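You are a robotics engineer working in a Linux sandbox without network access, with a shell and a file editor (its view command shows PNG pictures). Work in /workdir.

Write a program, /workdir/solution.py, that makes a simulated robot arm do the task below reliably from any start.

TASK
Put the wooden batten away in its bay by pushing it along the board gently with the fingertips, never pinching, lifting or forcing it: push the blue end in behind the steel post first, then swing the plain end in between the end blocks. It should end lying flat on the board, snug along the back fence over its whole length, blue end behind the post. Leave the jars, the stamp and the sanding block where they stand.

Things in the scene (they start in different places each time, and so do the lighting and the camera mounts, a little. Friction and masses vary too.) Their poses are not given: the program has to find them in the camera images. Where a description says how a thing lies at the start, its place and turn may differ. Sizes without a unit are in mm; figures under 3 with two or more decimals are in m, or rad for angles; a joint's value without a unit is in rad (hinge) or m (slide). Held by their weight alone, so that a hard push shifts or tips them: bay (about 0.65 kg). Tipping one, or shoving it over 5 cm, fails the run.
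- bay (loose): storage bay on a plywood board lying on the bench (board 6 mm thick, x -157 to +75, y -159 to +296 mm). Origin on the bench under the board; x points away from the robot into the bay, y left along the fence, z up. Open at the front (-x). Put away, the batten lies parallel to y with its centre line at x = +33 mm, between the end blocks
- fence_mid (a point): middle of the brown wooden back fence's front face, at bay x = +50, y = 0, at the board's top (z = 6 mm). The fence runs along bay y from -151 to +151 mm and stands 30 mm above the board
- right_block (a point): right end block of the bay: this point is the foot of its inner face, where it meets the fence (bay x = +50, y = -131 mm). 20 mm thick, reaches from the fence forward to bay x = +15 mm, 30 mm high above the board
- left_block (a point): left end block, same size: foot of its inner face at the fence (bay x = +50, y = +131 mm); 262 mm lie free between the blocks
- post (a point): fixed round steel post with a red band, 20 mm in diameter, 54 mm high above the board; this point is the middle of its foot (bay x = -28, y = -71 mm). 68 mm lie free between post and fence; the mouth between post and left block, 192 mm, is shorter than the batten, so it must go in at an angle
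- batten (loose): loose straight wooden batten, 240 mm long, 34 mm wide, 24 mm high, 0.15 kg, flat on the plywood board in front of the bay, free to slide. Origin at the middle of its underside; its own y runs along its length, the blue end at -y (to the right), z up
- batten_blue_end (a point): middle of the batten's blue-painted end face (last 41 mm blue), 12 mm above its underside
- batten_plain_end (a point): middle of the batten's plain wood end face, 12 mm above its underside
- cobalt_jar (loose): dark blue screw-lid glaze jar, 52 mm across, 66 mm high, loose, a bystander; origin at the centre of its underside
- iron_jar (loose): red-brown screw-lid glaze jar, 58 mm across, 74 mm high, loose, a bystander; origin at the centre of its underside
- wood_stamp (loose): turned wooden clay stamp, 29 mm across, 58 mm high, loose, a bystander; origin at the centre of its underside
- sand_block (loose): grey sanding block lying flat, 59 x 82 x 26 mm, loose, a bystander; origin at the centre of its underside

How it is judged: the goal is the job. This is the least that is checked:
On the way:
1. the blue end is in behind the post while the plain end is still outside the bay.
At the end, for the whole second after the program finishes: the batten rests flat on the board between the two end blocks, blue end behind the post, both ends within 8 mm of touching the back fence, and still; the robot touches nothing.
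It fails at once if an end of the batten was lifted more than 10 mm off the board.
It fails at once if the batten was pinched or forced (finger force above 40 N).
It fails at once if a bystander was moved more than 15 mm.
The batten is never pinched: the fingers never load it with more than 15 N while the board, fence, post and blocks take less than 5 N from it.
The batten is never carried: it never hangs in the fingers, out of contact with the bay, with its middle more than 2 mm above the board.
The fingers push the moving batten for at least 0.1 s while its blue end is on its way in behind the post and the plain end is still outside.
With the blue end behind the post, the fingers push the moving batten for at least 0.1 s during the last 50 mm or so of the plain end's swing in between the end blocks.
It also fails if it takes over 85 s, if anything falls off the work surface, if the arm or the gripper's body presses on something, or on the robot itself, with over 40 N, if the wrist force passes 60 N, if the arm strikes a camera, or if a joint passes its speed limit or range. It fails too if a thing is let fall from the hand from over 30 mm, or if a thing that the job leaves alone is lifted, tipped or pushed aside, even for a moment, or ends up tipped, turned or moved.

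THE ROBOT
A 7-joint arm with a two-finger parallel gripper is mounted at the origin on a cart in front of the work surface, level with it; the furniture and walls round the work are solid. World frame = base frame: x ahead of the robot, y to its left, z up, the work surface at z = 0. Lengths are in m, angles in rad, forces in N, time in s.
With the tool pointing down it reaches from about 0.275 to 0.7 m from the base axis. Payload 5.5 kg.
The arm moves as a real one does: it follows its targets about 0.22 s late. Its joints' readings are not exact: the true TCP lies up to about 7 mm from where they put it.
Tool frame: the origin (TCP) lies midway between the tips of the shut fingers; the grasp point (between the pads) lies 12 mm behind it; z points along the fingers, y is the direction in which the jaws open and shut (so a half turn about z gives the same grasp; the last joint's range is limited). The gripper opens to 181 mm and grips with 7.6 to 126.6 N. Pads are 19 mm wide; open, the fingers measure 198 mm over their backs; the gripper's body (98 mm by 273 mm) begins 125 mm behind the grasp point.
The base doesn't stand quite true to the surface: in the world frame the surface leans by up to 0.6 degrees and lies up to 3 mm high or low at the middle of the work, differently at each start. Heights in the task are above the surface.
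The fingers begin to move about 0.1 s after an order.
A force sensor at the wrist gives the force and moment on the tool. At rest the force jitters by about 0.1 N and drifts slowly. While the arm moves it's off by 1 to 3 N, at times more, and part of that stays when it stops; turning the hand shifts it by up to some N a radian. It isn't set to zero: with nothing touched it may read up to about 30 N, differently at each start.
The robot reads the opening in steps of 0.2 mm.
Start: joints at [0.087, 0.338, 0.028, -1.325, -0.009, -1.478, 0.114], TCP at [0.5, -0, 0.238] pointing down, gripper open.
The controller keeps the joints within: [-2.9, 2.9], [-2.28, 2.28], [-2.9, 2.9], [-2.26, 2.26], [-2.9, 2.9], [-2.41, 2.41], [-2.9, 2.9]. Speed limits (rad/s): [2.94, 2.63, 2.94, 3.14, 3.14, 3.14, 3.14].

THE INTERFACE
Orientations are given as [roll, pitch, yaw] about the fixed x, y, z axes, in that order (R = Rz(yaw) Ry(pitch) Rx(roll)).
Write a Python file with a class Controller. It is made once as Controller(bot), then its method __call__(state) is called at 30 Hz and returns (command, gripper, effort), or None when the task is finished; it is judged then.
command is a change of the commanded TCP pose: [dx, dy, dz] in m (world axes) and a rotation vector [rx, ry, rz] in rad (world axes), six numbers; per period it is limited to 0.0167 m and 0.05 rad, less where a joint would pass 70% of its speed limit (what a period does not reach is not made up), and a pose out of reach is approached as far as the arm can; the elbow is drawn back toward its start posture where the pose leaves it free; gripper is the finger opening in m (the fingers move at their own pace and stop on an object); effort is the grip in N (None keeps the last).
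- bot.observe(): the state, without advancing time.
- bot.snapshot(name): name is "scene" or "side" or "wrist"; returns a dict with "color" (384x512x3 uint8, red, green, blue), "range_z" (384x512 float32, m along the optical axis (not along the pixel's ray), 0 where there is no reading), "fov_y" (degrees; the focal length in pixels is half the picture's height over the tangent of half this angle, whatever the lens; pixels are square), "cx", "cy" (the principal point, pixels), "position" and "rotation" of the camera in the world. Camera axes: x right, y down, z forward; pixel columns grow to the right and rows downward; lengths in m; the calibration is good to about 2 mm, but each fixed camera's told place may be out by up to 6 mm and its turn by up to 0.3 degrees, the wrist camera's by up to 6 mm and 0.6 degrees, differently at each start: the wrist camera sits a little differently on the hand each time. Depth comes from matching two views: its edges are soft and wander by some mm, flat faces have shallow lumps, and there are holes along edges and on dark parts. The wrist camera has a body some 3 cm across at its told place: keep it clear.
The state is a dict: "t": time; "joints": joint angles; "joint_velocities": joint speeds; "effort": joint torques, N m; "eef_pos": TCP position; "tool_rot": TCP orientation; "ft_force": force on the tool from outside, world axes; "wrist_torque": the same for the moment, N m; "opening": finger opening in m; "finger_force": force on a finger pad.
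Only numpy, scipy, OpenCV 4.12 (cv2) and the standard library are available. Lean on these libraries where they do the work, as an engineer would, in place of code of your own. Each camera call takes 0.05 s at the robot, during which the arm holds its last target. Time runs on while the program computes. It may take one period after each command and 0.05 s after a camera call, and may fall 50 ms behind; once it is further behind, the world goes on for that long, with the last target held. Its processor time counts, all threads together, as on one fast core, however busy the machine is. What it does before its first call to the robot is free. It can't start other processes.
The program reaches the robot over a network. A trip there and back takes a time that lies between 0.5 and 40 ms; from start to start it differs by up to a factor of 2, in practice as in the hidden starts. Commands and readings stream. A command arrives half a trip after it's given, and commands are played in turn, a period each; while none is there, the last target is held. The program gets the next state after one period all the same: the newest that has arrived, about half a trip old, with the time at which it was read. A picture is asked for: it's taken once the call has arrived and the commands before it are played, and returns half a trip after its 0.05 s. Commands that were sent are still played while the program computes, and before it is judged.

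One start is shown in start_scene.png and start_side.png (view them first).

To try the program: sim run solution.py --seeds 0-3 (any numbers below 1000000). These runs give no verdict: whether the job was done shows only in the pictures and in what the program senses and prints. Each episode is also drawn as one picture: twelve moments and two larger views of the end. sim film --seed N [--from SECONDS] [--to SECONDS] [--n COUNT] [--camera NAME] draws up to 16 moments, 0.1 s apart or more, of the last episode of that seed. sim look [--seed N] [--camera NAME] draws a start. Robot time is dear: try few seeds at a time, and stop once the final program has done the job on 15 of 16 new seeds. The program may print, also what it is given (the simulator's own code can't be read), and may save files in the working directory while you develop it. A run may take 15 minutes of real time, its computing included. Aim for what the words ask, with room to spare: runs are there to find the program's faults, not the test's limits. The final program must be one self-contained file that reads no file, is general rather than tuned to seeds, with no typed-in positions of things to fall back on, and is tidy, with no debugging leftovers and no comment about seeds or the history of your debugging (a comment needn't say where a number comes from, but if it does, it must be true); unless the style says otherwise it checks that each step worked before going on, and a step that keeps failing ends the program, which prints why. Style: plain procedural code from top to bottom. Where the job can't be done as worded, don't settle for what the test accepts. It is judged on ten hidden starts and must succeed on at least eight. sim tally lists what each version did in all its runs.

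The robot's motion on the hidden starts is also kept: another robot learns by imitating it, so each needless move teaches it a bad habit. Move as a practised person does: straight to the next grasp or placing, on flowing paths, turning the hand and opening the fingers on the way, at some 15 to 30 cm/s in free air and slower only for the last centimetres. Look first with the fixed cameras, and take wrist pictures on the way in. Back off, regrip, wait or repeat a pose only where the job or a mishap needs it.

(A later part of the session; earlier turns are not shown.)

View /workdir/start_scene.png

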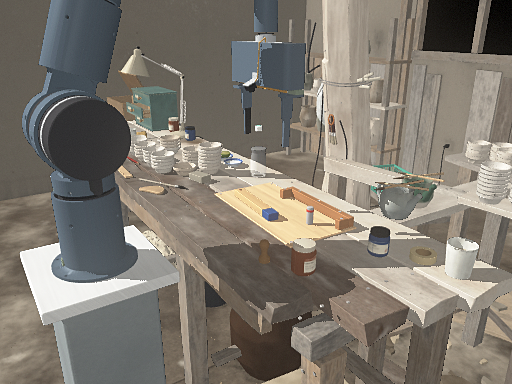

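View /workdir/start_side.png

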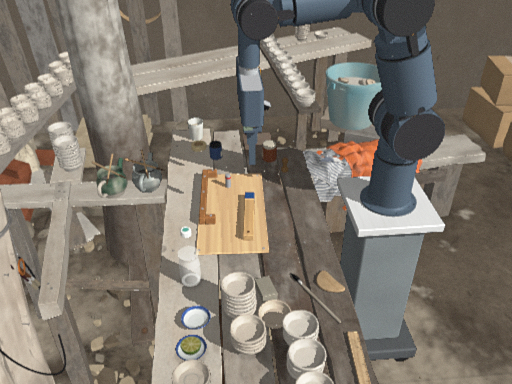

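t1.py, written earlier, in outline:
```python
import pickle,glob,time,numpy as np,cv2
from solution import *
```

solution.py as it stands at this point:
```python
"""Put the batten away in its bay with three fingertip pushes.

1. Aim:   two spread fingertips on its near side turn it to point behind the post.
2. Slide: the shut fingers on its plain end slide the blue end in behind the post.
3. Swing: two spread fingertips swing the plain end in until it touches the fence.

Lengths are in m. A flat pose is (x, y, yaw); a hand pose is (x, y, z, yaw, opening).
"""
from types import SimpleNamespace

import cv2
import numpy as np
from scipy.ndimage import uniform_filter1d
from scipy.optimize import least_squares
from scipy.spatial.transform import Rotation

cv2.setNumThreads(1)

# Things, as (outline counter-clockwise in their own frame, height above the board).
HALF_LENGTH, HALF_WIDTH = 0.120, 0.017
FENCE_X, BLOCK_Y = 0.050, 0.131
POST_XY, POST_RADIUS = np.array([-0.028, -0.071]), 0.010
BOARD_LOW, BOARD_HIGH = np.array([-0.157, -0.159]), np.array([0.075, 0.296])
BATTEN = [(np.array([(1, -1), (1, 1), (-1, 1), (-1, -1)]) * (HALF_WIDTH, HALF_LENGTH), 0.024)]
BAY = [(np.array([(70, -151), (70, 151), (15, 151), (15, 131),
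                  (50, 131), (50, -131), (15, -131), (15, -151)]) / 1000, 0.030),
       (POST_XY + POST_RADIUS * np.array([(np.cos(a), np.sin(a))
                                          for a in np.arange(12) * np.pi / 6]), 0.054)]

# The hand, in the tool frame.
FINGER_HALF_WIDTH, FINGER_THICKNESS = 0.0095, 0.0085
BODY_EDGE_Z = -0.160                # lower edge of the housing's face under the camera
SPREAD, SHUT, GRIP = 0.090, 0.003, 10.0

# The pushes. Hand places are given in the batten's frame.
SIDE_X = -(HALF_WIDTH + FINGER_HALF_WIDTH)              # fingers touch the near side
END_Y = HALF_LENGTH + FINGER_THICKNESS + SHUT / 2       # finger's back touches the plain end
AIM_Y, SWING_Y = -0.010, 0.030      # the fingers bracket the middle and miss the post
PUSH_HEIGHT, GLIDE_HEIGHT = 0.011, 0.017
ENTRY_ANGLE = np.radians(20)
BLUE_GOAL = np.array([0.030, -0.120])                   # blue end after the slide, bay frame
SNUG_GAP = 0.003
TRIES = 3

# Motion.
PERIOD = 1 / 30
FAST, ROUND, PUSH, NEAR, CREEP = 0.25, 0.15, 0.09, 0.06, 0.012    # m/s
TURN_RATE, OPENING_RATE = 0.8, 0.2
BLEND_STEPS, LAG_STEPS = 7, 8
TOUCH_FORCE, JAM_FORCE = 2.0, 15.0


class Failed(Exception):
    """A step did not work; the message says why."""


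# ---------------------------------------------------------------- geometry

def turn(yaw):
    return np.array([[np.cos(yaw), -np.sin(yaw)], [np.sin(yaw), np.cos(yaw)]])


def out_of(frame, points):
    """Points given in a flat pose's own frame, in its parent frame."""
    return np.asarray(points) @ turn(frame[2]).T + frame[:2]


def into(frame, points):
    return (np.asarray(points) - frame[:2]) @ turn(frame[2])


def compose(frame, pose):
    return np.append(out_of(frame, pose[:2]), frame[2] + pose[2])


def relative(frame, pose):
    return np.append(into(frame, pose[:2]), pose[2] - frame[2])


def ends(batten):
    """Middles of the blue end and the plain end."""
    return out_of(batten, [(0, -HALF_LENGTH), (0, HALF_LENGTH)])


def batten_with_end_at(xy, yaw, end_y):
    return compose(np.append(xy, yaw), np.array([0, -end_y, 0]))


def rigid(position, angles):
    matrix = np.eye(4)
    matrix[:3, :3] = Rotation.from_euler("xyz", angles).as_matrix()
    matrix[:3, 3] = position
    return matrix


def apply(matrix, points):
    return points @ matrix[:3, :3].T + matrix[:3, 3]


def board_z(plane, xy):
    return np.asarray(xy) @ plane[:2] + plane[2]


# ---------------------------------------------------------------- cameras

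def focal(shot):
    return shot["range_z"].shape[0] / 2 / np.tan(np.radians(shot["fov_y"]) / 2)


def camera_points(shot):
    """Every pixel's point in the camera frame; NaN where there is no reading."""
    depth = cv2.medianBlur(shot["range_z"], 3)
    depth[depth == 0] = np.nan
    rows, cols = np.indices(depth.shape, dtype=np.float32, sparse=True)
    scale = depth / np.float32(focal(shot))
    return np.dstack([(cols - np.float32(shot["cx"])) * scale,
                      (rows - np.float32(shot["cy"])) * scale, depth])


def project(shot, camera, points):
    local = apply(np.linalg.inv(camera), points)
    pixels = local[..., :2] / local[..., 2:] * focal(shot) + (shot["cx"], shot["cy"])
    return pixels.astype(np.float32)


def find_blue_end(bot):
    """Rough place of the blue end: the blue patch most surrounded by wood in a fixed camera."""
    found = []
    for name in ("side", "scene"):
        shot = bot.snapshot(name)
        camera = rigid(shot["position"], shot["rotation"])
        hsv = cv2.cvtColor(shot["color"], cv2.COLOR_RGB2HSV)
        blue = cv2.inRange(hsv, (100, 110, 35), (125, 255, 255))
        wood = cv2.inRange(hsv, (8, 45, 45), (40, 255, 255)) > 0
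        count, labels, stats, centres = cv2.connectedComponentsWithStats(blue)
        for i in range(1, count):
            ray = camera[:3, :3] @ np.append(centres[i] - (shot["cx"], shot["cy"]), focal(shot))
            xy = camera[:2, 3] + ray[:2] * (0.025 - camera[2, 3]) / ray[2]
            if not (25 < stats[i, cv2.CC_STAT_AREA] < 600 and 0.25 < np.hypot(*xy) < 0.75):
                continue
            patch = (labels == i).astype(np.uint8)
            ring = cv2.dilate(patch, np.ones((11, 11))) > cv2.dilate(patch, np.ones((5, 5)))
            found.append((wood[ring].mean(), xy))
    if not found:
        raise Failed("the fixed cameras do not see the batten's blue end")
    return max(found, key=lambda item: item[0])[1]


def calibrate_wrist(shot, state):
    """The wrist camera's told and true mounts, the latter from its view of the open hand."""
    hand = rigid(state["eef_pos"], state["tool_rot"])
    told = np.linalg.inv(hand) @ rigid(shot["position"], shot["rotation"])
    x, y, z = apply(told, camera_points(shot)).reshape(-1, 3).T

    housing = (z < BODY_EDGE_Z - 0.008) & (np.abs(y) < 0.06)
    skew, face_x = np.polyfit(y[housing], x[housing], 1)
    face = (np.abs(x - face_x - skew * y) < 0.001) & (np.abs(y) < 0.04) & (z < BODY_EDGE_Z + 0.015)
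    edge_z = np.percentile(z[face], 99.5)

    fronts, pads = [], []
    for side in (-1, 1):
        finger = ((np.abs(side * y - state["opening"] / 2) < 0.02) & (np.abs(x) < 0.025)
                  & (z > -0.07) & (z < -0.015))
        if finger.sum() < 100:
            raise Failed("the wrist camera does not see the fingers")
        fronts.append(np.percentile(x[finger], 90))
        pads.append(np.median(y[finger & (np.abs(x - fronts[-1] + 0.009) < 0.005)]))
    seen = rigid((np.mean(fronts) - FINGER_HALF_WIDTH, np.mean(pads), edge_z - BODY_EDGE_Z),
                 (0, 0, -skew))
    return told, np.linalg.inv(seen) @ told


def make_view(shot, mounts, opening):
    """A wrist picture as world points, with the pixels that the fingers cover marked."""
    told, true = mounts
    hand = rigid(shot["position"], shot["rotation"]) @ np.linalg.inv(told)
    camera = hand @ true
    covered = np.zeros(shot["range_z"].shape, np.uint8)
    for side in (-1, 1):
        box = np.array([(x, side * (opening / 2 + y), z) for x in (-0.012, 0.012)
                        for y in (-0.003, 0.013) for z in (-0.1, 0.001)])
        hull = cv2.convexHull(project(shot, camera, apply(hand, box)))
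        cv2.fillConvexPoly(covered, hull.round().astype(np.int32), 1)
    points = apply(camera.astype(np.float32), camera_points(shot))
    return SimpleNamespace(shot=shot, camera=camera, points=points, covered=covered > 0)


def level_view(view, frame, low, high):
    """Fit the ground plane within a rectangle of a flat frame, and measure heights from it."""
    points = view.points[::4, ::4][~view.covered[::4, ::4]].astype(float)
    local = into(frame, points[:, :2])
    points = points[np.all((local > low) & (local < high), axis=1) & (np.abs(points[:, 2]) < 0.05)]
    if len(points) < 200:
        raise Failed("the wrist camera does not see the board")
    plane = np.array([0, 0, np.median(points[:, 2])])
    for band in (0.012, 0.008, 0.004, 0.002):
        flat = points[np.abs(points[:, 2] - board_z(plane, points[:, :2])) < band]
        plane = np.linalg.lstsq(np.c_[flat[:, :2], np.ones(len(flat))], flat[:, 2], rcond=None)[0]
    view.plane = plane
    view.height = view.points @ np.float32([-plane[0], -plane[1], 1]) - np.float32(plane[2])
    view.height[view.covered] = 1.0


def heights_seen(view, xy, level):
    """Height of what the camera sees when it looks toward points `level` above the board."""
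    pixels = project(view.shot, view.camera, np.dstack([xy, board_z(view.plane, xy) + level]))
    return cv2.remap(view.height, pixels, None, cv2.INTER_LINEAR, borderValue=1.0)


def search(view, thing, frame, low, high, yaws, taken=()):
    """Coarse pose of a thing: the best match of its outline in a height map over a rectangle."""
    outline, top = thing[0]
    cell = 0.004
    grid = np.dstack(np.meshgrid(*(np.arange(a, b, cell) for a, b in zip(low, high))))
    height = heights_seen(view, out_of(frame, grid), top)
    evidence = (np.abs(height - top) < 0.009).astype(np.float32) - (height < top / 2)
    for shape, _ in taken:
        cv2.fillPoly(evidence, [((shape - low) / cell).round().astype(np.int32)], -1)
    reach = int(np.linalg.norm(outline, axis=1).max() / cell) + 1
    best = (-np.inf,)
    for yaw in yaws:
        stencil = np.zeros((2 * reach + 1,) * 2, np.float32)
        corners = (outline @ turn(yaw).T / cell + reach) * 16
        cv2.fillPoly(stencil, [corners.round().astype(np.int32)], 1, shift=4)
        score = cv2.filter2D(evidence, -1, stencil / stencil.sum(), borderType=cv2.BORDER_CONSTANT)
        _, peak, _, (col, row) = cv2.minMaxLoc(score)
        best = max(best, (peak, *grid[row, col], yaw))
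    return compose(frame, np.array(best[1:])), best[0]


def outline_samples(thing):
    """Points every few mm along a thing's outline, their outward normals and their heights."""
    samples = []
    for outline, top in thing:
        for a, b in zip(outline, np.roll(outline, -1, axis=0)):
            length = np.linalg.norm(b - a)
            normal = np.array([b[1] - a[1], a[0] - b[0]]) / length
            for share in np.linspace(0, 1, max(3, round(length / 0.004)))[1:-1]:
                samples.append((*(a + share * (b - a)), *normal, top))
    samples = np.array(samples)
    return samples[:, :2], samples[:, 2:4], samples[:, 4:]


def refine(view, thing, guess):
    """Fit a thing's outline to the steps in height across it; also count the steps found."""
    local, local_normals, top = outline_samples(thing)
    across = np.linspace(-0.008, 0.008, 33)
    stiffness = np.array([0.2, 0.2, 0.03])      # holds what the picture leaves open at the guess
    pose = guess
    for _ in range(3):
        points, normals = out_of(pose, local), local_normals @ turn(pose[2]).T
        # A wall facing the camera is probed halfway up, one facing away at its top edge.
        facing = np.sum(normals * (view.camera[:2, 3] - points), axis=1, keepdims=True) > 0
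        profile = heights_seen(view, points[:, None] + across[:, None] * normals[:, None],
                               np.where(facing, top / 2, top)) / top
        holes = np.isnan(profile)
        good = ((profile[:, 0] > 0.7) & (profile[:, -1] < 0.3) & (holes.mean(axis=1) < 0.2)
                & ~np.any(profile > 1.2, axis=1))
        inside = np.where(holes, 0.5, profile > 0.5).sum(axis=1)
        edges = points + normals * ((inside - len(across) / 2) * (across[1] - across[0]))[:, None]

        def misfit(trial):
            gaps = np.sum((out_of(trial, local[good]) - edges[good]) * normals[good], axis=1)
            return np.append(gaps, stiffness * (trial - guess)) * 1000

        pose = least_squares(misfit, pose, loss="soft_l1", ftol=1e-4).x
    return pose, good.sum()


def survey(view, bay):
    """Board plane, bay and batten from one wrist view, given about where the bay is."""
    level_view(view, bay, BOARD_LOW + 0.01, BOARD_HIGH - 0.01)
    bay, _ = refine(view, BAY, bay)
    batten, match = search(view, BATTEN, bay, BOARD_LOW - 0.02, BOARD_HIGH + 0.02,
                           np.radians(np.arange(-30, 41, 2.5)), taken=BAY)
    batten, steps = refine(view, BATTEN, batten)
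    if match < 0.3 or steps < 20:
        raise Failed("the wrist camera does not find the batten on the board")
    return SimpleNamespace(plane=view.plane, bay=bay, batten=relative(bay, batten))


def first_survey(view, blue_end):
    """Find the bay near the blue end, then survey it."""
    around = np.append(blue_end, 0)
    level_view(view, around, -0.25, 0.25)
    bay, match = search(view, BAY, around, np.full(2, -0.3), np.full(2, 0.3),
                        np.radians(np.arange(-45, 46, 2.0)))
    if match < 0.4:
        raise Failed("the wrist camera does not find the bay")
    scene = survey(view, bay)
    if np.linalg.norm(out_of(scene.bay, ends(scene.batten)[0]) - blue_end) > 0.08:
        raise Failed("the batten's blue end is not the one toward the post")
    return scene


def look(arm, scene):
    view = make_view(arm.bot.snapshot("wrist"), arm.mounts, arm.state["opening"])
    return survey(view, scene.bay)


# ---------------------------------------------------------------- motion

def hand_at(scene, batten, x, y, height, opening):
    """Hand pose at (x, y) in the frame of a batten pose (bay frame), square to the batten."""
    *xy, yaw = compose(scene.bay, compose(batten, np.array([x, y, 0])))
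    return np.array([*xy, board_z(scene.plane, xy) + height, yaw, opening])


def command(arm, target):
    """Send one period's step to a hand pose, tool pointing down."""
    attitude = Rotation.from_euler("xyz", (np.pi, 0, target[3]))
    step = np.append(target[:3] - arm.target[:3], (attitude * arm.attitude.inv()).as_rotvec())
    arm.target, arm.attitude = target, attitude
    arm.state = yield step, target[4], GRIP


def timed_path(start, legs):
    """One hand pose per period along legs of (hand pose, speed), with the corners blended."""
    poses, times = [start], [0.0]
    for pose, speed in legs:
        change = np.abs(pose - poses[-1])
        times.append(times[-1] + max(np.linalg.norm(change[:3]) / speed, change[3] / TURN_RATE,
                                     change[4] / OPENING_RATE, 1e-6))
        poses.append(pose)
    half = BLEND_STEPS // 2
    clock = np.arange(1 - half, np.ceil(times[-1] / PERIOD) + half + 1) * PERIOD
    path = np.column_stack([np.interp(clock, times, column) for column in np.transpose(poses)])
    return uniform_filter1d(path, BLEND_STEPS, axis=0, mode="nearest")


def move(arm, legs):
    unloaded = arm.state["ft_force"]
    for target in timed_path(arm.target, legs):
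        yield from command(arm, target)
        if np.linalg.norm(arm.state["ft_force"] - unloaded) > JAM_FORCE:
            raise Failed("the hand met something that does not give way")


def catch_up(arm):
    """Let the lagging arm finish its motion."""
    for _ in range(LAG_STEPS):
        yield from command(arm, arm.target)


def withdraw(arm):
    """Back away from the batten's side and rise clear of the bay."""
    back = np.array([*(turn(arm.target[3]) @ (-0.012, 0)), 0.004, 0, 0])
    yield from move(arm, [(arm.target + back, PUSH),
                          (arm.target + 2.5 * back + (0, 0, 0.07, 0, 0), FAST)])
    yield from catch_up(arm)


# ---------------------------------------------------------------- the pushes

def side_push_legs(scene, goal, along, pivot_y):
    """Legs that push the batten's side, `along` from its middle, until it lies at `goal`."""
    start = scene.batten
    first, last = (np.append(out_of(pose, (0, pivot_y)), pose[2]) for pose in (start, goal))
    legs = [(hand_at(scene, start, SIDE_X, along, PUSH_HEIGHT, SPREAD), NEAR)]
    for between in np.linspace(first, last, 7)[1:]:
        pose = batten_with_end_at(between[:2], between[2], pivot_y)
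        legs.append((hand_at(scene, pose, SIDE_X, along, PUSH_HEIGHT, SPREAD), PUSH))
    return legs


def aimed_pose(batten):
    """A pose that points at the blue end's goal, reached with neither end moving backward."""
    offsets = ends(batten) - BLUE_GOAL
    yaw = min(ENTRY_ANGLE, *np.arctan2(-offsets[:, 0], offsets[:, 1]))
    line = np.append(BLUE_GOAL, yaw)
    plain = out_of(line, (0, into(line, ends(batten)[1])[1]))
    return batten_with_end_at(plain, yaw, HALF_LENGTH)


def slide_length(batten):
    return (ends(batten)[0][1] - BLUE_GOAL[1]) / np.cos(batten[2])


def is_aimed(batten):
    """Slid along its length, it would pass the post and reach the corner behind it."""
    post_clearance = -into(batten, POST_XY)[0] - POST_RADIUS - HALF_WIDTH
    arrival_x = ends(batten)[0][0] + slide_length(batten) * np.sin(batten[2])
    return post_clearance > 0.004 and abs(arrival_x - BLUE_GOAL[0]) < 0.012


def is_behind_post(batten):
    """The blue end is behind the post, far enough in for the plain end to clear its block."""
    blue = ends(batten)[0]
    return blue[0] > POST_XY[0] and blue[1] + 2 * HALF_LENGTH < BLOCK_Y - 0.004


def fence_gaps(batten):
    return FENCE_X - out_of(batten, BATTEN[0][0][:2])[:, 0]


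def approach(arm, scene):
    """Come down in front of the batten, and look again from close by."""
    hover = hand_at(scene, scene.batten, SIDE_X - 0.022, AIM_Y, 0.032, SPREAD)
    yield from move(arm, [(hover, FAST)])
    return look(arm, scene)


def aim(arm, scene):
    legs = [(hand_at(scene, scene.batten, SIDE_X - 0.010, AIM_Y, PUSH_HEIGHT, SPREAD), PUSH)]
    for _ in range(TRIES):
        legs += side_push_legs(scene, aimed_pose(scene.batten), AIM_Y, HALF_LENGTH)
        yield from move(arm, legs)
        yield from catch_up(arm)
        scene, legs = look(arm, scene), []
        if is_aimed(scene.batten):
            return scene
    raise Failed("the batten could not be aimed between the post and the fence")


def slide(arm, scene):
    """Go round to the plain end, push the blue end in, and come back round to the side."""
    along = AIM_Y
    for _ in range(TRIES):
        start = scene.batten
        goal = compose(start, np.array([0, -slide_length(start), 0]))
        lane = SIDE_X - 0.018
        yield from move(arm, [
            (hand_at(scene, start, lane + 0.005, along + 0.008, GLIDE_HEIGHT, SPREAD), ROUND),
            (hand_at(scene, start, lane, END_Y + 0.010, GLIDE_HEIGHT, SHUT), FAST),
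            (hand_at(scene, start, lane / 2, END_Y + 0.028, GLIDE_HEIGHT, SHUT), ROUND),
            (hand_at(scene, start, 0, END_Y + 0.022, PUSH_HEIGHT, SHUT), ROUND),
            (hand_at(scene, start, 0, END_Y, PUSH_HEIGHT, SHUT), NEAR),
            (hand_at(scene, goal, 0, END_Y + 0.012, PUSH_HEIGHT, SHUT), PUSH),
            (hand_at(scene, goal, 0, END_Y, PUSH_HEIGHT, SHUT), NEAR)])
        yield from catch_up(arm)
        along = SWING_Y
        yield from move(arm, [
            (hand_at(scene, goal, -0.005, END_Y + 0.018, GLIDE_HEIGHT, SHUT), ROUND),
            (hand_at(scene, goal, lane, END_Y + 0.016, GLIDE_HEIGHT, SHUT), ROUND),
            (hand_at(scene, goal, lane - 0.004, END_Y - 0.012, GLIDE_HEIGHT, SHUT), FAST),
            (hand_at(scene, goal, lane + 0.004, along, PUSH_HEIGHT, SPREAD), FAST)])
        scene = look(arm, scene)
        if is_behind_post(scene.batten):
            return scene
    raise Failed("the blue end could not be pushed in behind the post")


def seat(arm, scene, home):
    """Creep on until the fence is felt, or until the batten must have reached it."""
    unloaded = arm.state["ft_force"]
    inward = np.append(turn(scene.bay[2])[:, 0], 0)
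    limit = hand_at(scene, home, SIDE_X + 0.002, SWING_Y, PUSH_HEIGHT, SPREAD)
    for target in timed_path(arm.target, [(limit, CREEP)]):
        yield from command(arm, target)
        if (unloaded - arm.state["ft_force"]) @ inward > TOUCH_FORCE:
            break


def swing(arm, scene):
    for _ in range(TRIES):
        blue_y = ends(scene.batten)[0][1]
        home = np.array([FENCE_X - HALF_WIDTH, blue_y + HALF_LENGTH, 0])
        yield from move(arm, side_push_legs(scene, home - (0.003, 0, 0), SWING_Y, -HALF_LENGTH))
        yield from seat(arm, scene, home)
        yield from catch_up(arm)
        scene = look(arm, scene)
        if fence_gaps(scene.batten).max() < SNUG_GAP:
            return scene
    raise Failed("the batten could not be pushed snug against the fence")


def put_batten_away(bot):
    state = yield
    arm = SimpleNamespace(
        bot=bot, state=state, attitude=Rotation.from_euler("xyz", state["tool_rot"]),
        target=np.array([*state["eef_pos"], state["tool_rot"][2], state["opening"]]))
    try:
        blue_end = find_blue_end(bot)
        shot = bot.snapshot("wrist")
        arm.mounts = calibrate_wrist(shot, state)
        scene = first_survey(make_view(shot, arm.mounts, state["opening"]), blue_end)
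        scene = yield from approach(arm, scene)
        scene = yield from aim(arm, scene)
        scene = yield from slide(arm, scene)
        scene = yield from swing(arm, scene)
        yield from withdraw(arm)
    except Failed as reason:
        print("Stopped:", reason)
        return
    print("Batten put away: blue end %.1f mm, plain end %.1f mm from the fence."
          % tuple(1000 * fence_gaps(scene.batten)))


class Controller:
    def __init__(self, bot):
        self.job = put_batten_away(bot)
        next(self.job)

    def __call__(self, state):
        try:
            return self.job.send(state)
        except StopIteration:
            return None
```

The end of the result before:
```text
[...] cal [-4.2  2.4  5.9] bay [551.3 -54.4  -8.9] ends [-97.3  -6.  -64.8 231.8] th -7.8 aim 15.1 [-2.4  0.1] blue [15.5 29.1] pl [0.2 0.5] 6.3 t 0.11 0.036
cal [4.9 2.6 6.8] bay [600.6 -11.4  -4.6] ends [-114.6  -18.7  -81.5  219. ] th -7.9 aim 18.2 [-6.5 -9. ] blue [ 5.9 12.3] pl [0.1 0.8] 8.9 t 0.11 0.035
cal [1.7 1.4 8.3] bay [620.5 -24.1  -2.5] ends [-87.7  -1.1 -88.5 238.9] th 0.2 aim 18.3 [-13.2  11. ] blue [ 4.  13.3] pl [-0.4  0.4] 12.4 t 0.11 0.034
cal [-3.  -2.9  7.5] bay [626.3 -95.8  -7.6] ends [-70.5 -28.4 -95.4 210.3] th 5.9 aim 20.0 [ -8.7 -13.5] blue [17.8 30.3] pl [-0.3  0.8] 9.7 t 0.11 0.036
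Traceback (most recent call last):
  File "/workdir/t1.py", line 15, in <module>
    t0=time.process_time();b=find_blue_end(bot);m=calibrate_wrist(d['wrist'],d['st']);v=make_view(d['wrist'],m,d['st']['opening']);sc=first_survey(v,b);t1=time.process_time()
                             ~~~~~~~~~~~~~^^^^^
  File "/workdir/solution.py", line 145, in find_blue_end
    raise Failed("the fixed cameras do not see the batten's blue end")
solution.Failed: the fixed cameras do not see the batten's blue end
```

```bash
cd /workdir; cat > t2.py <<'E'
from t1 import *
ims=[]
for fn in sorted(glob.glob('d/g_*')):
    d=pickle.load(open(fn,'rb'))
    m=calibrate_wrist(d['wrist'],d['st']);v=make_view(d['wrist'],m,d['st']['opening'])
    level_view(v,np.array([.5,-.07,0]),-.25,.25);bay,mt=search(v,BAY,np.array([.5,-.07,0]),np.full(2,-.3),np.full(2,.3),np.radians(np.arange(-45,46,2.)));sc=survey(v,bay)
    xy=out_of(compose(sc.bay,sc.batten),(0,-.1));o=[];r=[]
    for n in('side','scene'):
        s=d[n];u,w=project(s,rigid(s['position'],s['rotation']),np.array([*xy,.024])).round().astype(int)
        r.append(cv2.resize(s['color'][w-20:w+20,u-20:u+20,::-1],None,fx=4,fy=4,interpolation=0))
        hsv=cv2.cvtColor(s['color'],cv2.COLOR_RGB2HSV)[w-8:w+8,u-8:u+8].reshape(-1,3);b=hsv[(hsv[:,0]>95)&(hsv[:,0]<130)&(hsv[:,1]>50)]
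        o.append((len(b),np.percentile(b,[20,50],axis=0).round().ravel()))
    print(round(mt,2),o);ims.append(np.vstack(r))
cv2.imwrite('pics/s.png',np.vstack([np.hstack(ims[:11]),np.hstack(ims[11:22])]))
E
python3 t2.py
```

View /workdir/pics/s.png

```text
0.73 [(51, array([108.,  82.,  84., 110., 161.,  87.])), (144, array([108., 152.,  86., 109., 157.,  92.]))]
0.8 [(61, array([108., 117., 198., 109., 178., 200.])), (118, array([111.,  74., 108., 115.,  90., 113.]))]
0.85 [(53, array([108., 108., 196., 109., 174., 208.])), (157, array([108., 150., 100., 108., 156., 122.]))]
0.86 [(57, array([109., 135., 169., 109., 179., 175.])), (150, array([109., 156., 103., 109., 163., 108.]))]
0.73 [(58, array([109., 112., 192., 109., 181., 201.])), (136, array([109., 164.,  82., 109., 168.,  96.]))]
0.7 [(50, array([109., 132., 188., 109., 142., 190.])), (152, array([110.,  72.,  90., 112.,  90., 103.]))]
0.69 [(45, array([113.,  83., 208., 114., 102., 212.])), (151, array([111.,  79., 130., 114.,  99., 146.]))]
0.69 [(2, array([125.,  54.,  86., 126.,  54.,  86.])), (104, array([115.,  59.,  86., 116.,  65.,  89.]))]
0.8 [(68, array([111., 106.,  98., 112., 133., 101.])), (122, array([114.,  57.,  76., 117.,  72.,  81.]))]
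0.66 [(56, array([111., 110., 186., 112., 132., 199.])), (161, array([108., 164.,  79., 109., 170.,  85.]))]
0.76 [(54, array([111., 119., 167., 112., 132., 169.])), (131, array([109., 157., 104., 109., 162., 123.]))]
0.64 [(55, array([108., 113., 105., 109., 181., 111.])), (133, array([108., 152.,  65., 109., 160.,  72.]))]
0.7 [(53, array([108., 106., 114., 109., 182., 124.])), (156, array([109., 161.,  90., 109., 167., 100.]))]
0.73 [(52, array([108., 112., 180., 109., 172., 198.])), (181, array([110.,  81., 116., 112.,  98., 134.]))]
0.6 [(43, array([107., 145., 159., 108., 171., 162.])), (170, array([108., 154.,  93., 108., 157., 106.]))]
0.86 [(61, array([108., 129., 161., 109., 181., 174.])), (138, array([109., 163.,  86., 109., 168., 106.]))]
0.76 [(57, array([108., 114., 102., 109., 179., 160.])), (124, array([108., 161.,  71., 109., 166., 101.]))]
0.86 [(54, array([108., 118.,  77., 110., 170.,  81.])), (65, array([123.,  53.,  87., 125.,  56.,  91.]))]
0.78 [(47, array([108., 163.,  88., 108., 181., 182.])), (123, array([108., 160.,  81., 108., 164., 110.]))]
0.7 [(55, array([109., 112., 187., 109., 173., 209.])), (158, array([108., 158., 121., 109., 161., 150.]))]
0.83 [(57, array([108., 117., 205., 109., 181., 217.])), (160, array([109., 161.,  87., 109., 167., 112.]))]
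0.69 [(45, array([110., 104., 183., 111., 131., 187.])), (81, array([111., 105., 176., 111., 116., 186.]))]
```

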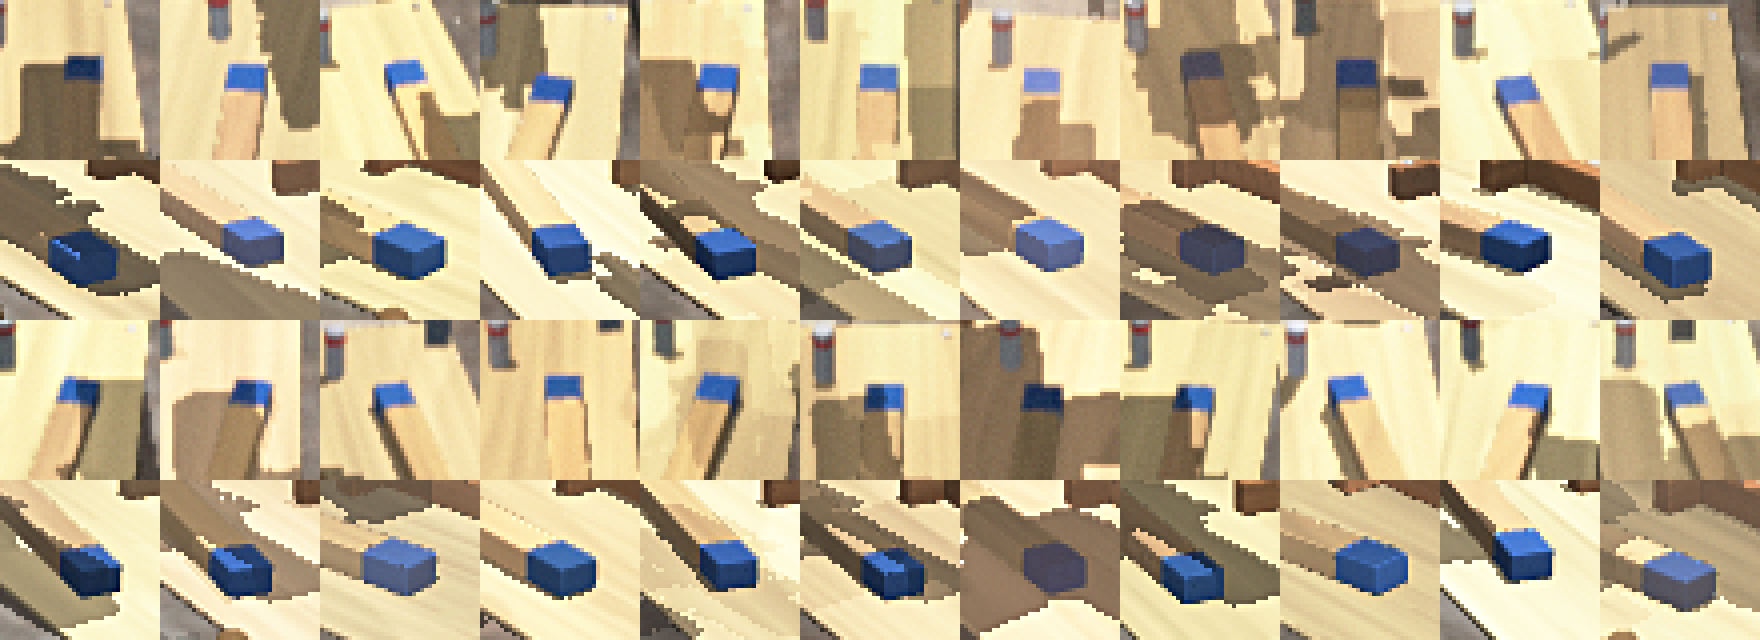

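```bash
cd /workdir; python3 - <<'E'
s=open('solution.py').read()
a=s.index('def find_blue_end');b=s.index('def calibrate_wrist')
s=s[:a]+'''def blueness(shot):
    """Log of blue over red; a difference in it does not depend on the colour of the light."""
    color = shot["color"].astype(np.float32) + 5
    return np.log(color[..., 2] / color[..., 0])


def find_blue_end(bot):
    """Rough place of the blue end: the patch in a fixed camera that is bluest amid wood."""
    found = []
    for name in ("side", "scene"):
        shot = bot.snapshot(name)
        camera = rigid(shot["position"], shot["rotation"])
        blue = blueness(shot)
        patches = (blue > cv2.blur(blue, (31, 31)) + 0.3).astype(np.uint8)
        count, labels, stats, centres = cv2.connectedComponentsWithStats(patches)
        for i in range(1, count):
            ray = camera[:3, :3] @ np.append(centres[i] - (shot["cx"], shot["cy"]), focal(shot))
            xy = camera[:2, 3] + ray[:2] * (0.025 - camera[2, 3]) / ray[2]
            if not (25 < stats[i, cv2.CC_STAT_AREA] < 600 and 0.25 < np.hypot(*xy) < 0.75):
                continue
            patch = (labels == i).astype(np.uint8)
            ring = cv2.dilate(patch, np.ones((11, 11))) > cv2.dilate(patch, np.ones((5, 5)))
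            wood_share = np.mean(blue[ring] < -0.2)
            found.append((wood_share ** 2 * (np.median(blue[patch > 0]) - np.median(blue[ring])), xy))
    if not found:
        raise Failed("the fixed cameras do not see the batten's blue end")
    return max(found, key=lambda item: item[0])[1]


'''+s[b:]
s=s.replace("np.full(2, -0.3), np.full(2, 0.3)","np.full(2, -0.4), np.full(2, 0.4)")
s=s.replace('''    if np.linalg.norm(out_of(scene.bay, ends(scene.batten)[0]) - blue_end) > 0.08:
''','''    spots = out_of(compose(scene.bay, scene.batten), [(0, -0.10), (0, 0.06)])
    pixels = project(view.shot, view.camera, np.c_[spots, board_z(scene.plane, spots) + BATTEN[0][1]])
    right, left = (cv2.getRectSubPix(blueness(view.shot), (7, 7), tuple(p)).mean() for p in pixels)
    if right < left:
''')
open('solution.py','w').write(s)
E
OPENBLAS_NUM_THREADS=1 python3 t1.py
```

View /workdir/pics/w.png

View /workdir/pics/h.png

```text
cal [-0.1  1.4  2.7] bay [614.5 -93.4   2.3] ends [-109.7  -16.8  -85.   221.9] th -5.9 aim 18.6 [-8.5 -5.5] blue [-1.5 -0.1] pl [0.5 0.8] 4.4 t 0.14 0.035
cal [-3.2  2.8  2.8] bay [627.4 -12.9 -10.6] ends [-65.2  -0.6 -81.3 238.9] th 3.8 aim 17.2 [-10.2   9.6] blue [-0.8 16.3] pl [0.  1.1] 12.0 t 0.14 0.037
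cal [-2.2 -2.8  3.9] bay [575.8 -83.5  10.7] ends [-92.3 -17.7 -86.1 222.2] th -1.5 aim 18.7 [-9.  -5.1] blue [-4.8  4.8] pl [-0.5  0.4] 8.9 t 0.13 0.034
cal [-4.2  2.4  5.9] bay [551.3 -54.3  -8.9] ends [-97.3  -6.  -64.8 231.8] th -7.8 aim 15.1 [-2.3  0.1] blue [15.3 28.9] pl [0.2 0.5] 6.3 t 0.13 0.036
cal [4.9 2.6 6.8] bay [600.6 -11.4  -4.6] ends [-114.7  -18.7  -81.4  219. ] th -8.0 aim 18.2 [-6.5 -9. ] blue [ 5.9 13.2] pl [0.1 0.8] 8.9 t 0.14 0.036
cal [1.7 1.4 8.3] bay [620.5 -24.   -2.5] ends [-87.7  -1.1 -88.5 238.9] th 0.2 aim 18.3 [-13.2  11. ] blue [ 3.  13.1] pl [-0.4  0.4] 12.4 t 0.13 0.035
cal [-3.  -2.9  7.5] bay [626.4 -95.8  -7.6] ends [-70.5 -28.4 -95.4 210.3] th 5.9 aim 20.0 [ -8.7 -13.5] blue [ 0.7 17.7] pl [-0.3  0.9] 9.7 t 0.13 0.035
cal [-0.8 -0.6  3.4] bay [603.1  13.    7. ] ends [-76.4 -20.2 -66.7 219.6] th -2.3 aim 15.9 [ -1.  -11.3] blue [-7.3  2.8] pl [-0.2  0. ] 10.0 t 0.13 0.036
cal [-1.1 -0.   3.4] bay [593.7  13.6  -5.7] ends [ -79.3   -0.1 -102.4  238.8] th 5.5 aim 20.0 [-18.7  13.8] blue [4.  7.4] pl [0.  0.7] 8.1 t 0.13 0.035
cal [0.9 3.7 2.8] bay [575.6 -29.1   6.9] ends [-61.4  -1.  -90.4 237.2] th 6.9 aim 18.6 [-13.8   9.8] blue [ 0.6 32. ] pl [0.1 0. ] 9.8 t 0.13 0.034
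cal [-4.9  3.5  7.5] bay [554.5 -34.1  -0.4] ends [-94.4 -30.8 -88.5 209.1] th -1.4 aim 19.8 [ -7.2 -16.7] blue [-21.1  -6.7] pl [ 0.2 -0.3] 5.9 t 0.13 0.034
cal [2.  0.6 0.8] bay [639.1 -48.7  -7.1] ends [-102.5  -25.6  -75.   212.8] th -6.6 aim 17.5 [ -2.8 -16.1] blue [6.7 6.7] pl [0.4 0.4] 12.3 t 0.14 0.036
cal [0.7 4.6 1.9] bay [616.1 -98.6  -5.1] ends [-113.8    0.9  -78.6  238.3] th -8.5 aim 16.9 [-9.   8.6] blue [-3.9  6.7] pl [0.1 0.2] 10.8 t 0.14 0.037
cal [-2.1  2.3  4. ] bay [ 593.8 -151.9    8.6] ends [-71.6 -13.4 -87.4 226.1] th 3.8 aim 18.7 [-10.3  -1.2] blue [ 5.1 10.1] pl [0.5 0.4] 9.3 t 0.13 0.035
cal [3.5 0.7 1.1] bay [ 619.  -137.3   -2.6] ends [-88.9 -19.6 -96.9 220.3] th 1.9 aim 20.0 [-12.1  -4.3] blue [-1.3 -3.8] pl [0.2 0.6] 9.4 t 0.13 0.036
cal [-3.5  0.3  1.9] bay [620.7 -47.5  -9.3] ends [-89.2  -9.1 -64.2 229.5] th -6.0 aim 15.1 [-1.7 -2.2] blue [7.4 2.2] pl [-0.2 -0. ] 10.9 t 0.13 0.035
cal [ 0.7 -4.1  0.4] bay [551.9  -7.8  -5.1] ends [-83.1 -30.9 -72.9 208.9] th -2.4 aim 17.4 [ -1.2 -20.2] blue [-0.3 18.6] pl [-0.3  1. ] 8.0 t 0.13 0.036
cal [-3.8  2.1  1.2] bay [592.3 -33.5  -9.2] ends [-65.6 -12.9 -72.2 227. ] th 1.6 aim 16.4 [-4.4 -3.2] blue [ 2.1 17.8] pl [0.6 0.5] 10.2 t 0.14 0.035
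cal [-0.3 -1.9  4.6] bay [585.8 -78.3  -9.7] ends [-87.6  -7.8 -91.2 232.2] th 0.9 aim 19.0 [-13.1   5.2] blue [ 9.2 13.8] pl [0.8 0.7] 10.7 t 0.13 0.036
cal [-0.2  1.2  2.6] bay [544.  -94.4   0.9] ends [ -69.7  -29.  -103.9  208.6] th 8.2 aim 20.0 [ -9.2 -12.4] blue [-4.5  5. ] pl [0.1 0.2] 9.5 t 0.13 0.035
cal [2.2 2.2 2.9] bay [583.2 -94.7  -9.1] ends [-94.1   1.6 -64.9 239.8] th -7.0 aim 14.8 [-3.7  7.8] blue [-4.2 13.1] pl [-0.3 -0.2] 11.8 t 0.14 0.035
cal [-1.6  2.   6.5] bay [ 559.7 -163.1    3.9] ends [-72.6   3.6 -97.4 242.3] th 5.9 aim 19.4 [-17.8  15.9] blue [-7.1 11. ] pl [0.1 0.1] 8.2 t 0.13 0.034
[-0.7  1.   3.8] [2.5 2.2 2.3]
```

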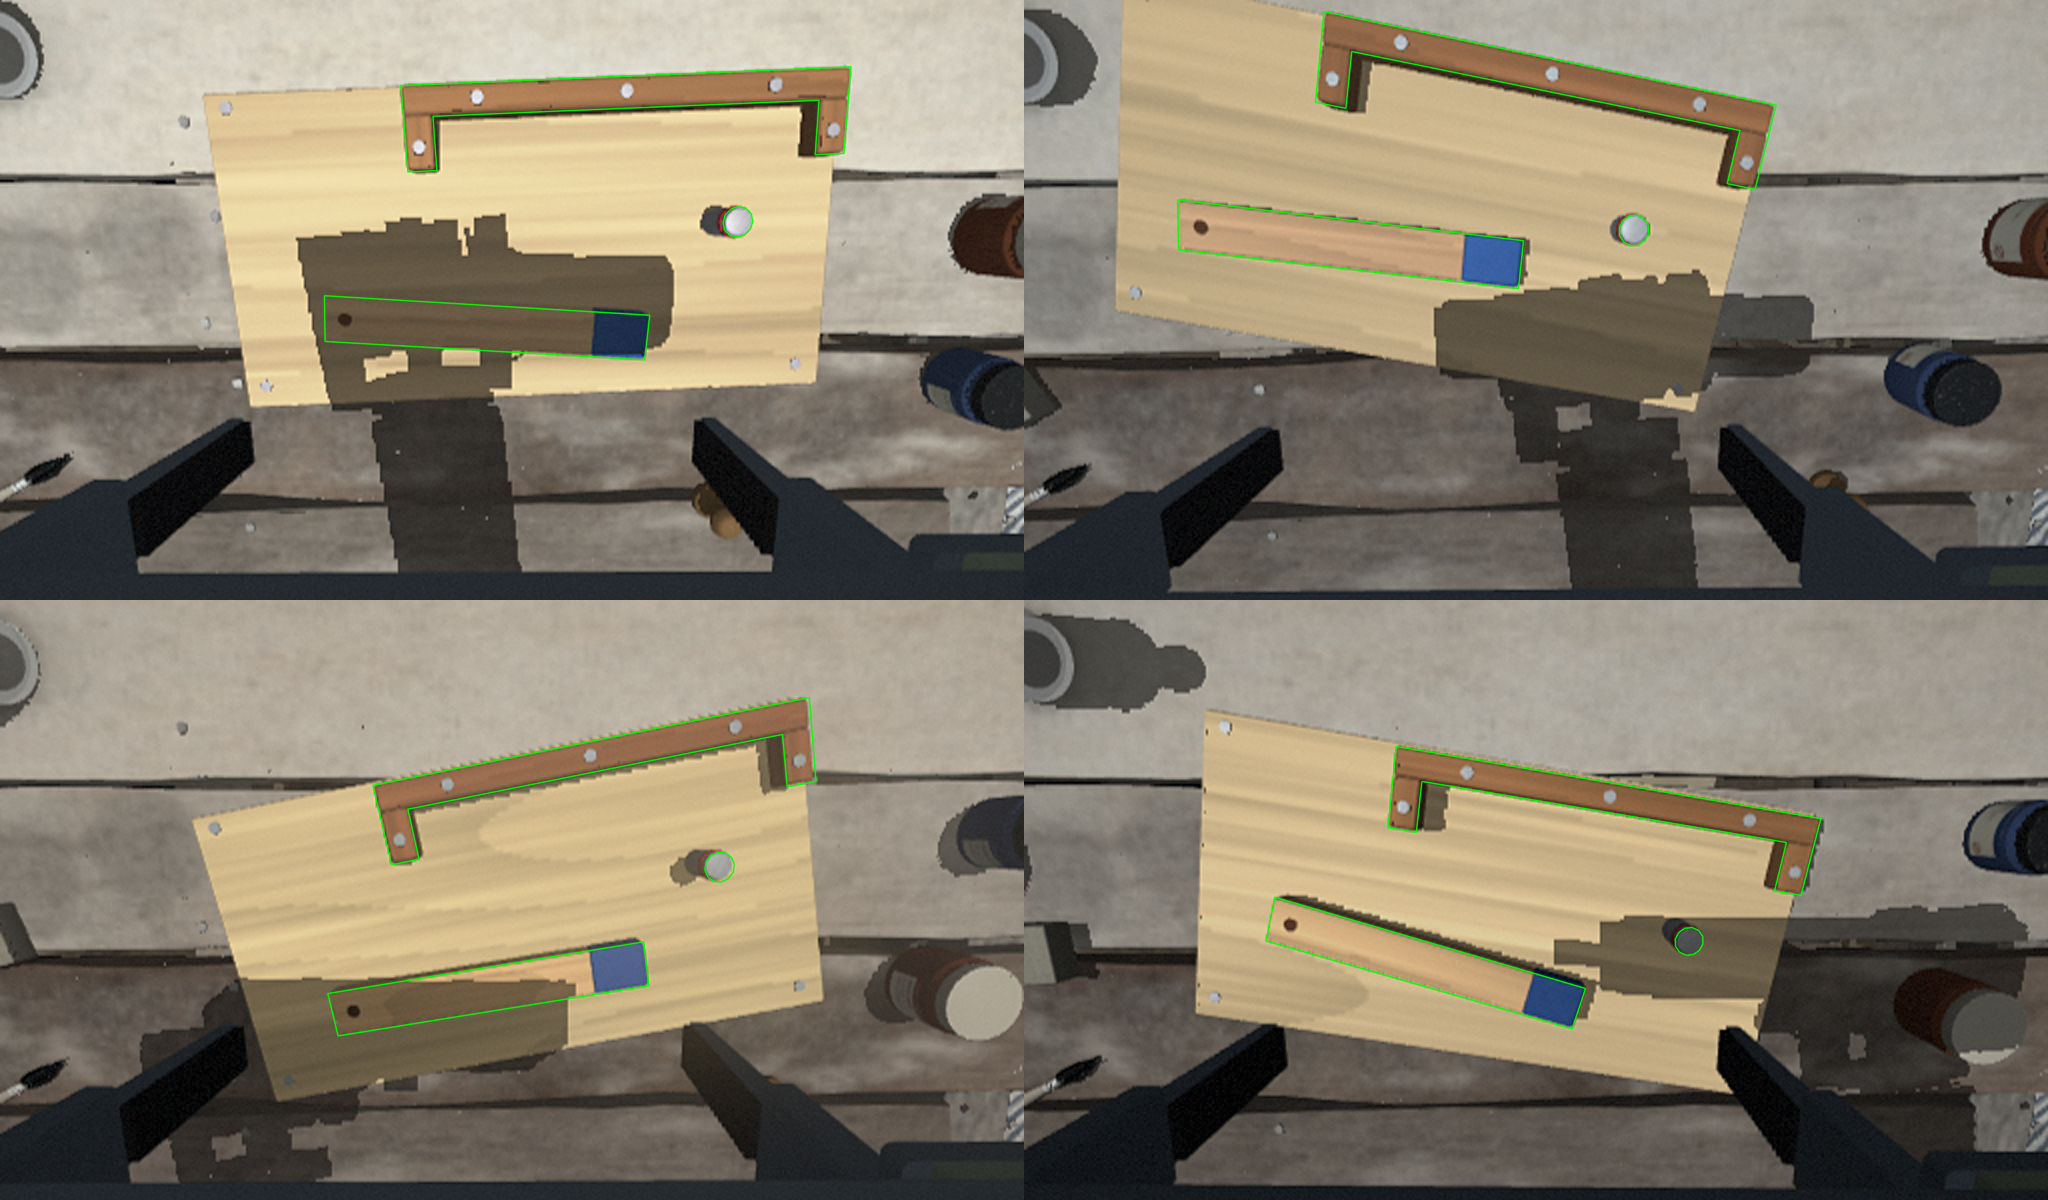

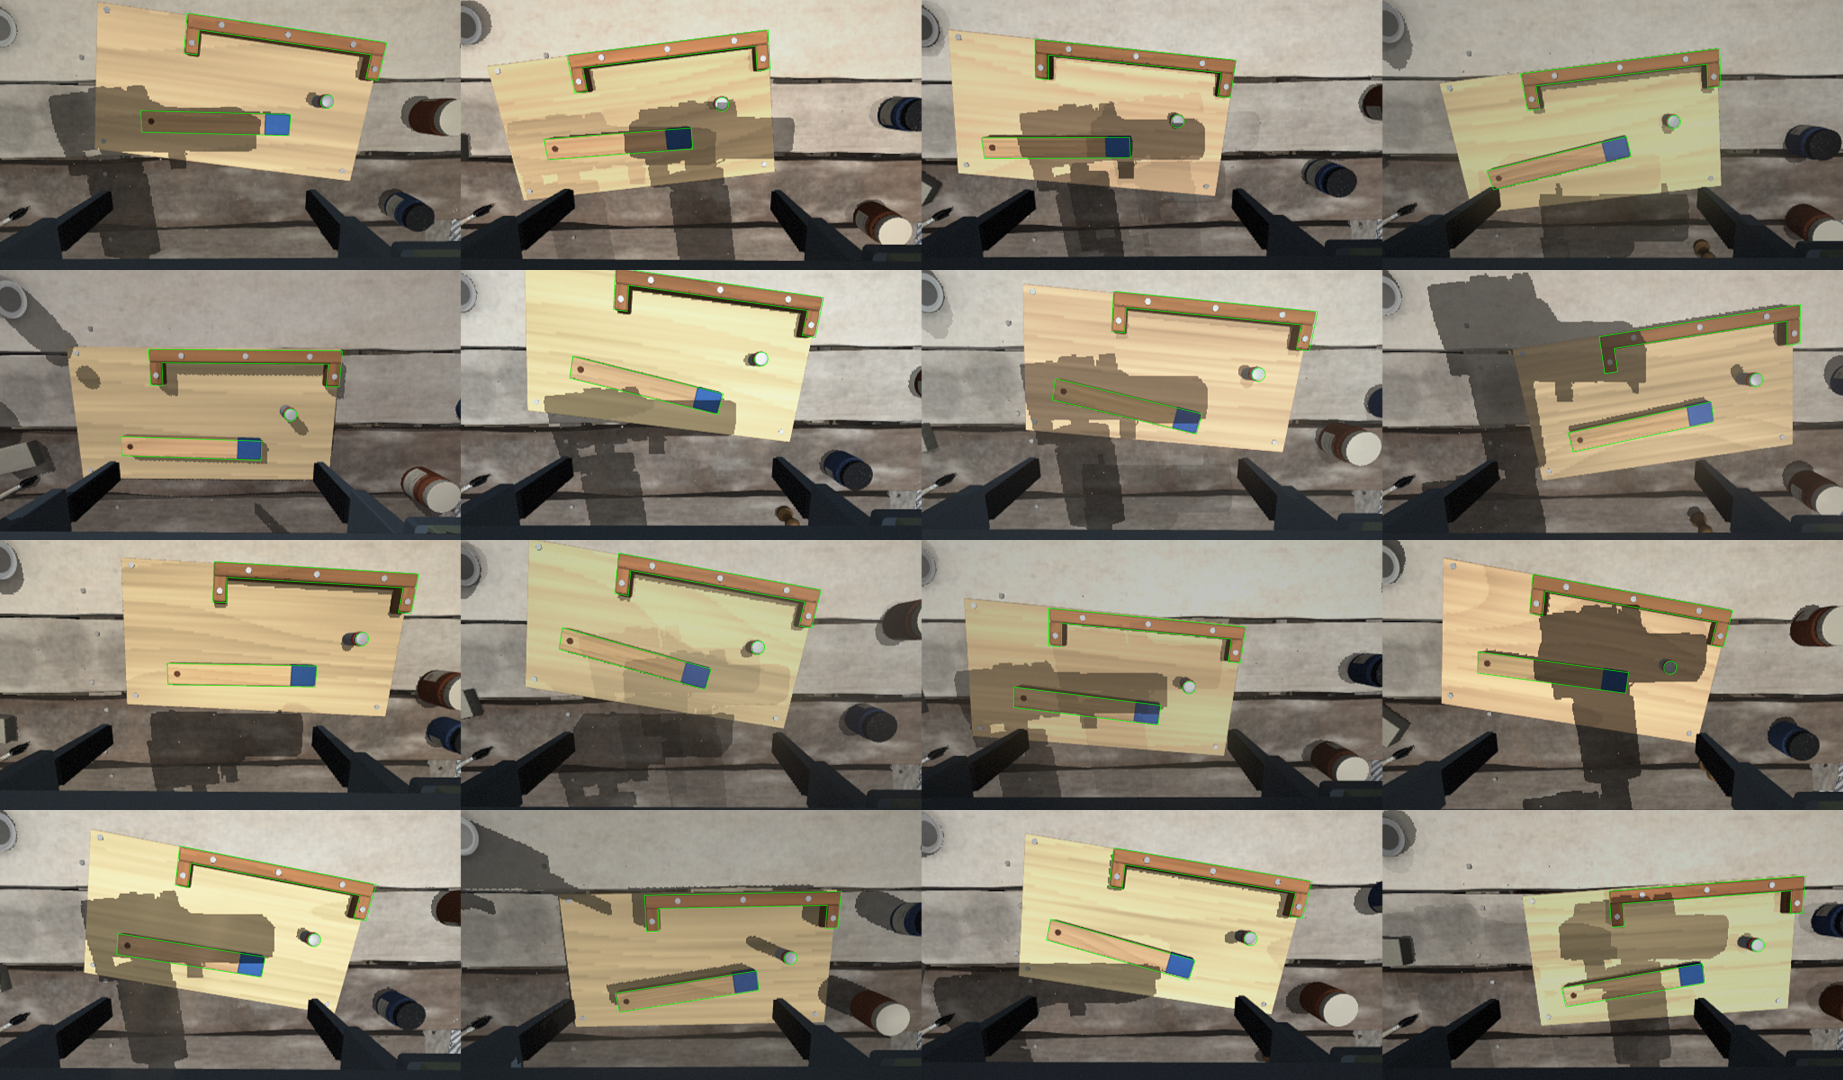

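```bash
cd /workdir; sed -i 's/BODY_EDGE_Z = -0.160 /BODY_EDGE_Z = -0.156 /' solution.py
cat > hook.py <<'E'

import pickle,time
np.set_printoptions(precision=1,suppress=True,linewidth=200)
LOG=dict(tr=[],views=[])
_cmd,_look=command,look
def command(arm,target):
    yield from _cmd(arm,target)
    s=arm.state;LOG['tr'].append([s['t'],*target,*s['eef_pos'],s['tool_rot'][2],s['opening'],*s['ft_force'],s['finger_force']])
def look(arm,scene):
    shot=arm.bot.snapshot('wrist');LOG['views'].append([shot,arm.mounts,arm.state['opening'],scene,None])
    sc=survey(make_view(shot,arm.mounts,arm.state['opening']),scene.bay);LOG['views'][-1][-1]=sc
    H=rigid(shot['position'],shot['rotation'])@np.linalg.inv(arm.mounts[0]);k=[1e3,1e3,57.3]
    h=np.array([*H[:2,3],np.arctan2(H[1,0],H[0,0])])
    print('t %.1f'%arm.state['t'],'dbay',relative(scene.bay,sc.bay)*k,'ends',ends(sc.batten).ravel()*1e3,'th %.1f'%(sc.batten[2]*57.3),'hand',relative(compose(sc.bay,sc.batten),h)*k,'h %.1f'%(1e3*(H[2,3]-board_z(sc.plane,h[:2]))),'dpl %.1f'%(1e3*(board_z(sc.plane,h[:2])-board_z(scene.plane,h[:2]))),'err',(H[:3,3]-arm.target[:3])*1e3)
    return sc
_C=Controller
class Controller(_C):
    def __call__(s,st):
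        r=_C.__call__(s,st)
        if r is None:
            fn='/workdir/d/r_%d.pkl'%(time.time()*1e3);pickle.dump(LOG,open(fn,'wb'));print(fn)
        return r
E
cat solution.py hook.py > dev.py; sim run dev.py --seeds 0-1
```

```text
seed 0: ran (11.92 s, 0.12 s of it while the program computed)
  peaks (forces smoothed over 0.04 s; joint_speed as a share of its limit): {'wrist_N': 6.48, 'joint_speed': 0.16}
  printed:
    t 1.5 dbay [ 0.4 -3.  -0.4] ends [-65.7  -0.8 -82.9 238.6] th 4.1 hand [-47.8 -17.3   1. ] h 59.9 dpl -1.2 err [-0.4 -9.8 26.5]
    t 2.9 dbay [-0.1 -0.6  0.2] ends [-12.6  10.9 -79.7 241.3] th 16.2 hand [-27.2 -12.3   0.3] h 10.7 dpl 0.2 err [-0.3 -0.8 -0.1]
    t 7.6 dbay [ 0.4 -0.2 -0.1] ends [  24.4 -120.6  -43.2  109.6] th 16.4 hand [-42.9  52.4   0. ] h 14.4 dpl 1.0 err [-5.7 21.4  4.9]
    t 9.6 dbay [ 2.   0.3 -0. ] ends [  33.6 -122.9   34.   117.1] th -0.1 hand [-27.3  32.3   0.2] h 11.0 dpl 0.3 err [0.1 0.3 0.3]
    Batten put away: blue end -0.6 mm, plain end -1.0 mm from the fence.
    /workdir/d/r_1799217630866.pkl
seed 1: ran (11.88 s, 0.11 s of it while the program computed)
  peaks (forces smoothed over 0.04 s; joint_speed as a share of its limit): {'wrist_N': 4.4, 'joint_speed': 0.23}
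  printed:
    t 1.4 dbay [-0.  -1.9 -0. ] ends [-93.1 -17.8 -86.3 222.1] th -1.6 hand [-32.3  -8.8  -1. ] h 63.6 dpl -0.0 err [15.7  1.9 31.4]
    t 3.0 dbay [-0.5 -0.6 -0.1] ends [-10.7  -5.3 -83.7 223.3] th 17.7 hand [-27.1  -9.9   0.5] h 10.8 dpl 0.1 err [-0.8  0.2 -0.1]
    t 7.5 dbay [ 0.7  0.2 -0.1] ends [  23.5 -122.1  -49.1  106.6] th 17.6 hand [-42.5  52.6  -0.4] h 14.1 dpl 0.3 err [-13.6  17.1   3.6]
    t 9.5 dbay [1.7 0.9 0.1] ends [  33.8 -123.1   33.8  116.9] th -0.0 hand [-27.   31.1  -0. ] h 11.2 dpl -0.0 err [-0.2  1.   0.2]
    Batten put away: blue end -0.8 mm, plain end -0.8 mm from the fence.
    /workdir/d/r_1799217630564.pkl
seed 0 drawn, picture: /workdir/pics/film_25_0.png
seed 1 drawn, picture: /workdir/pics/film_25_1.png
2 run
```

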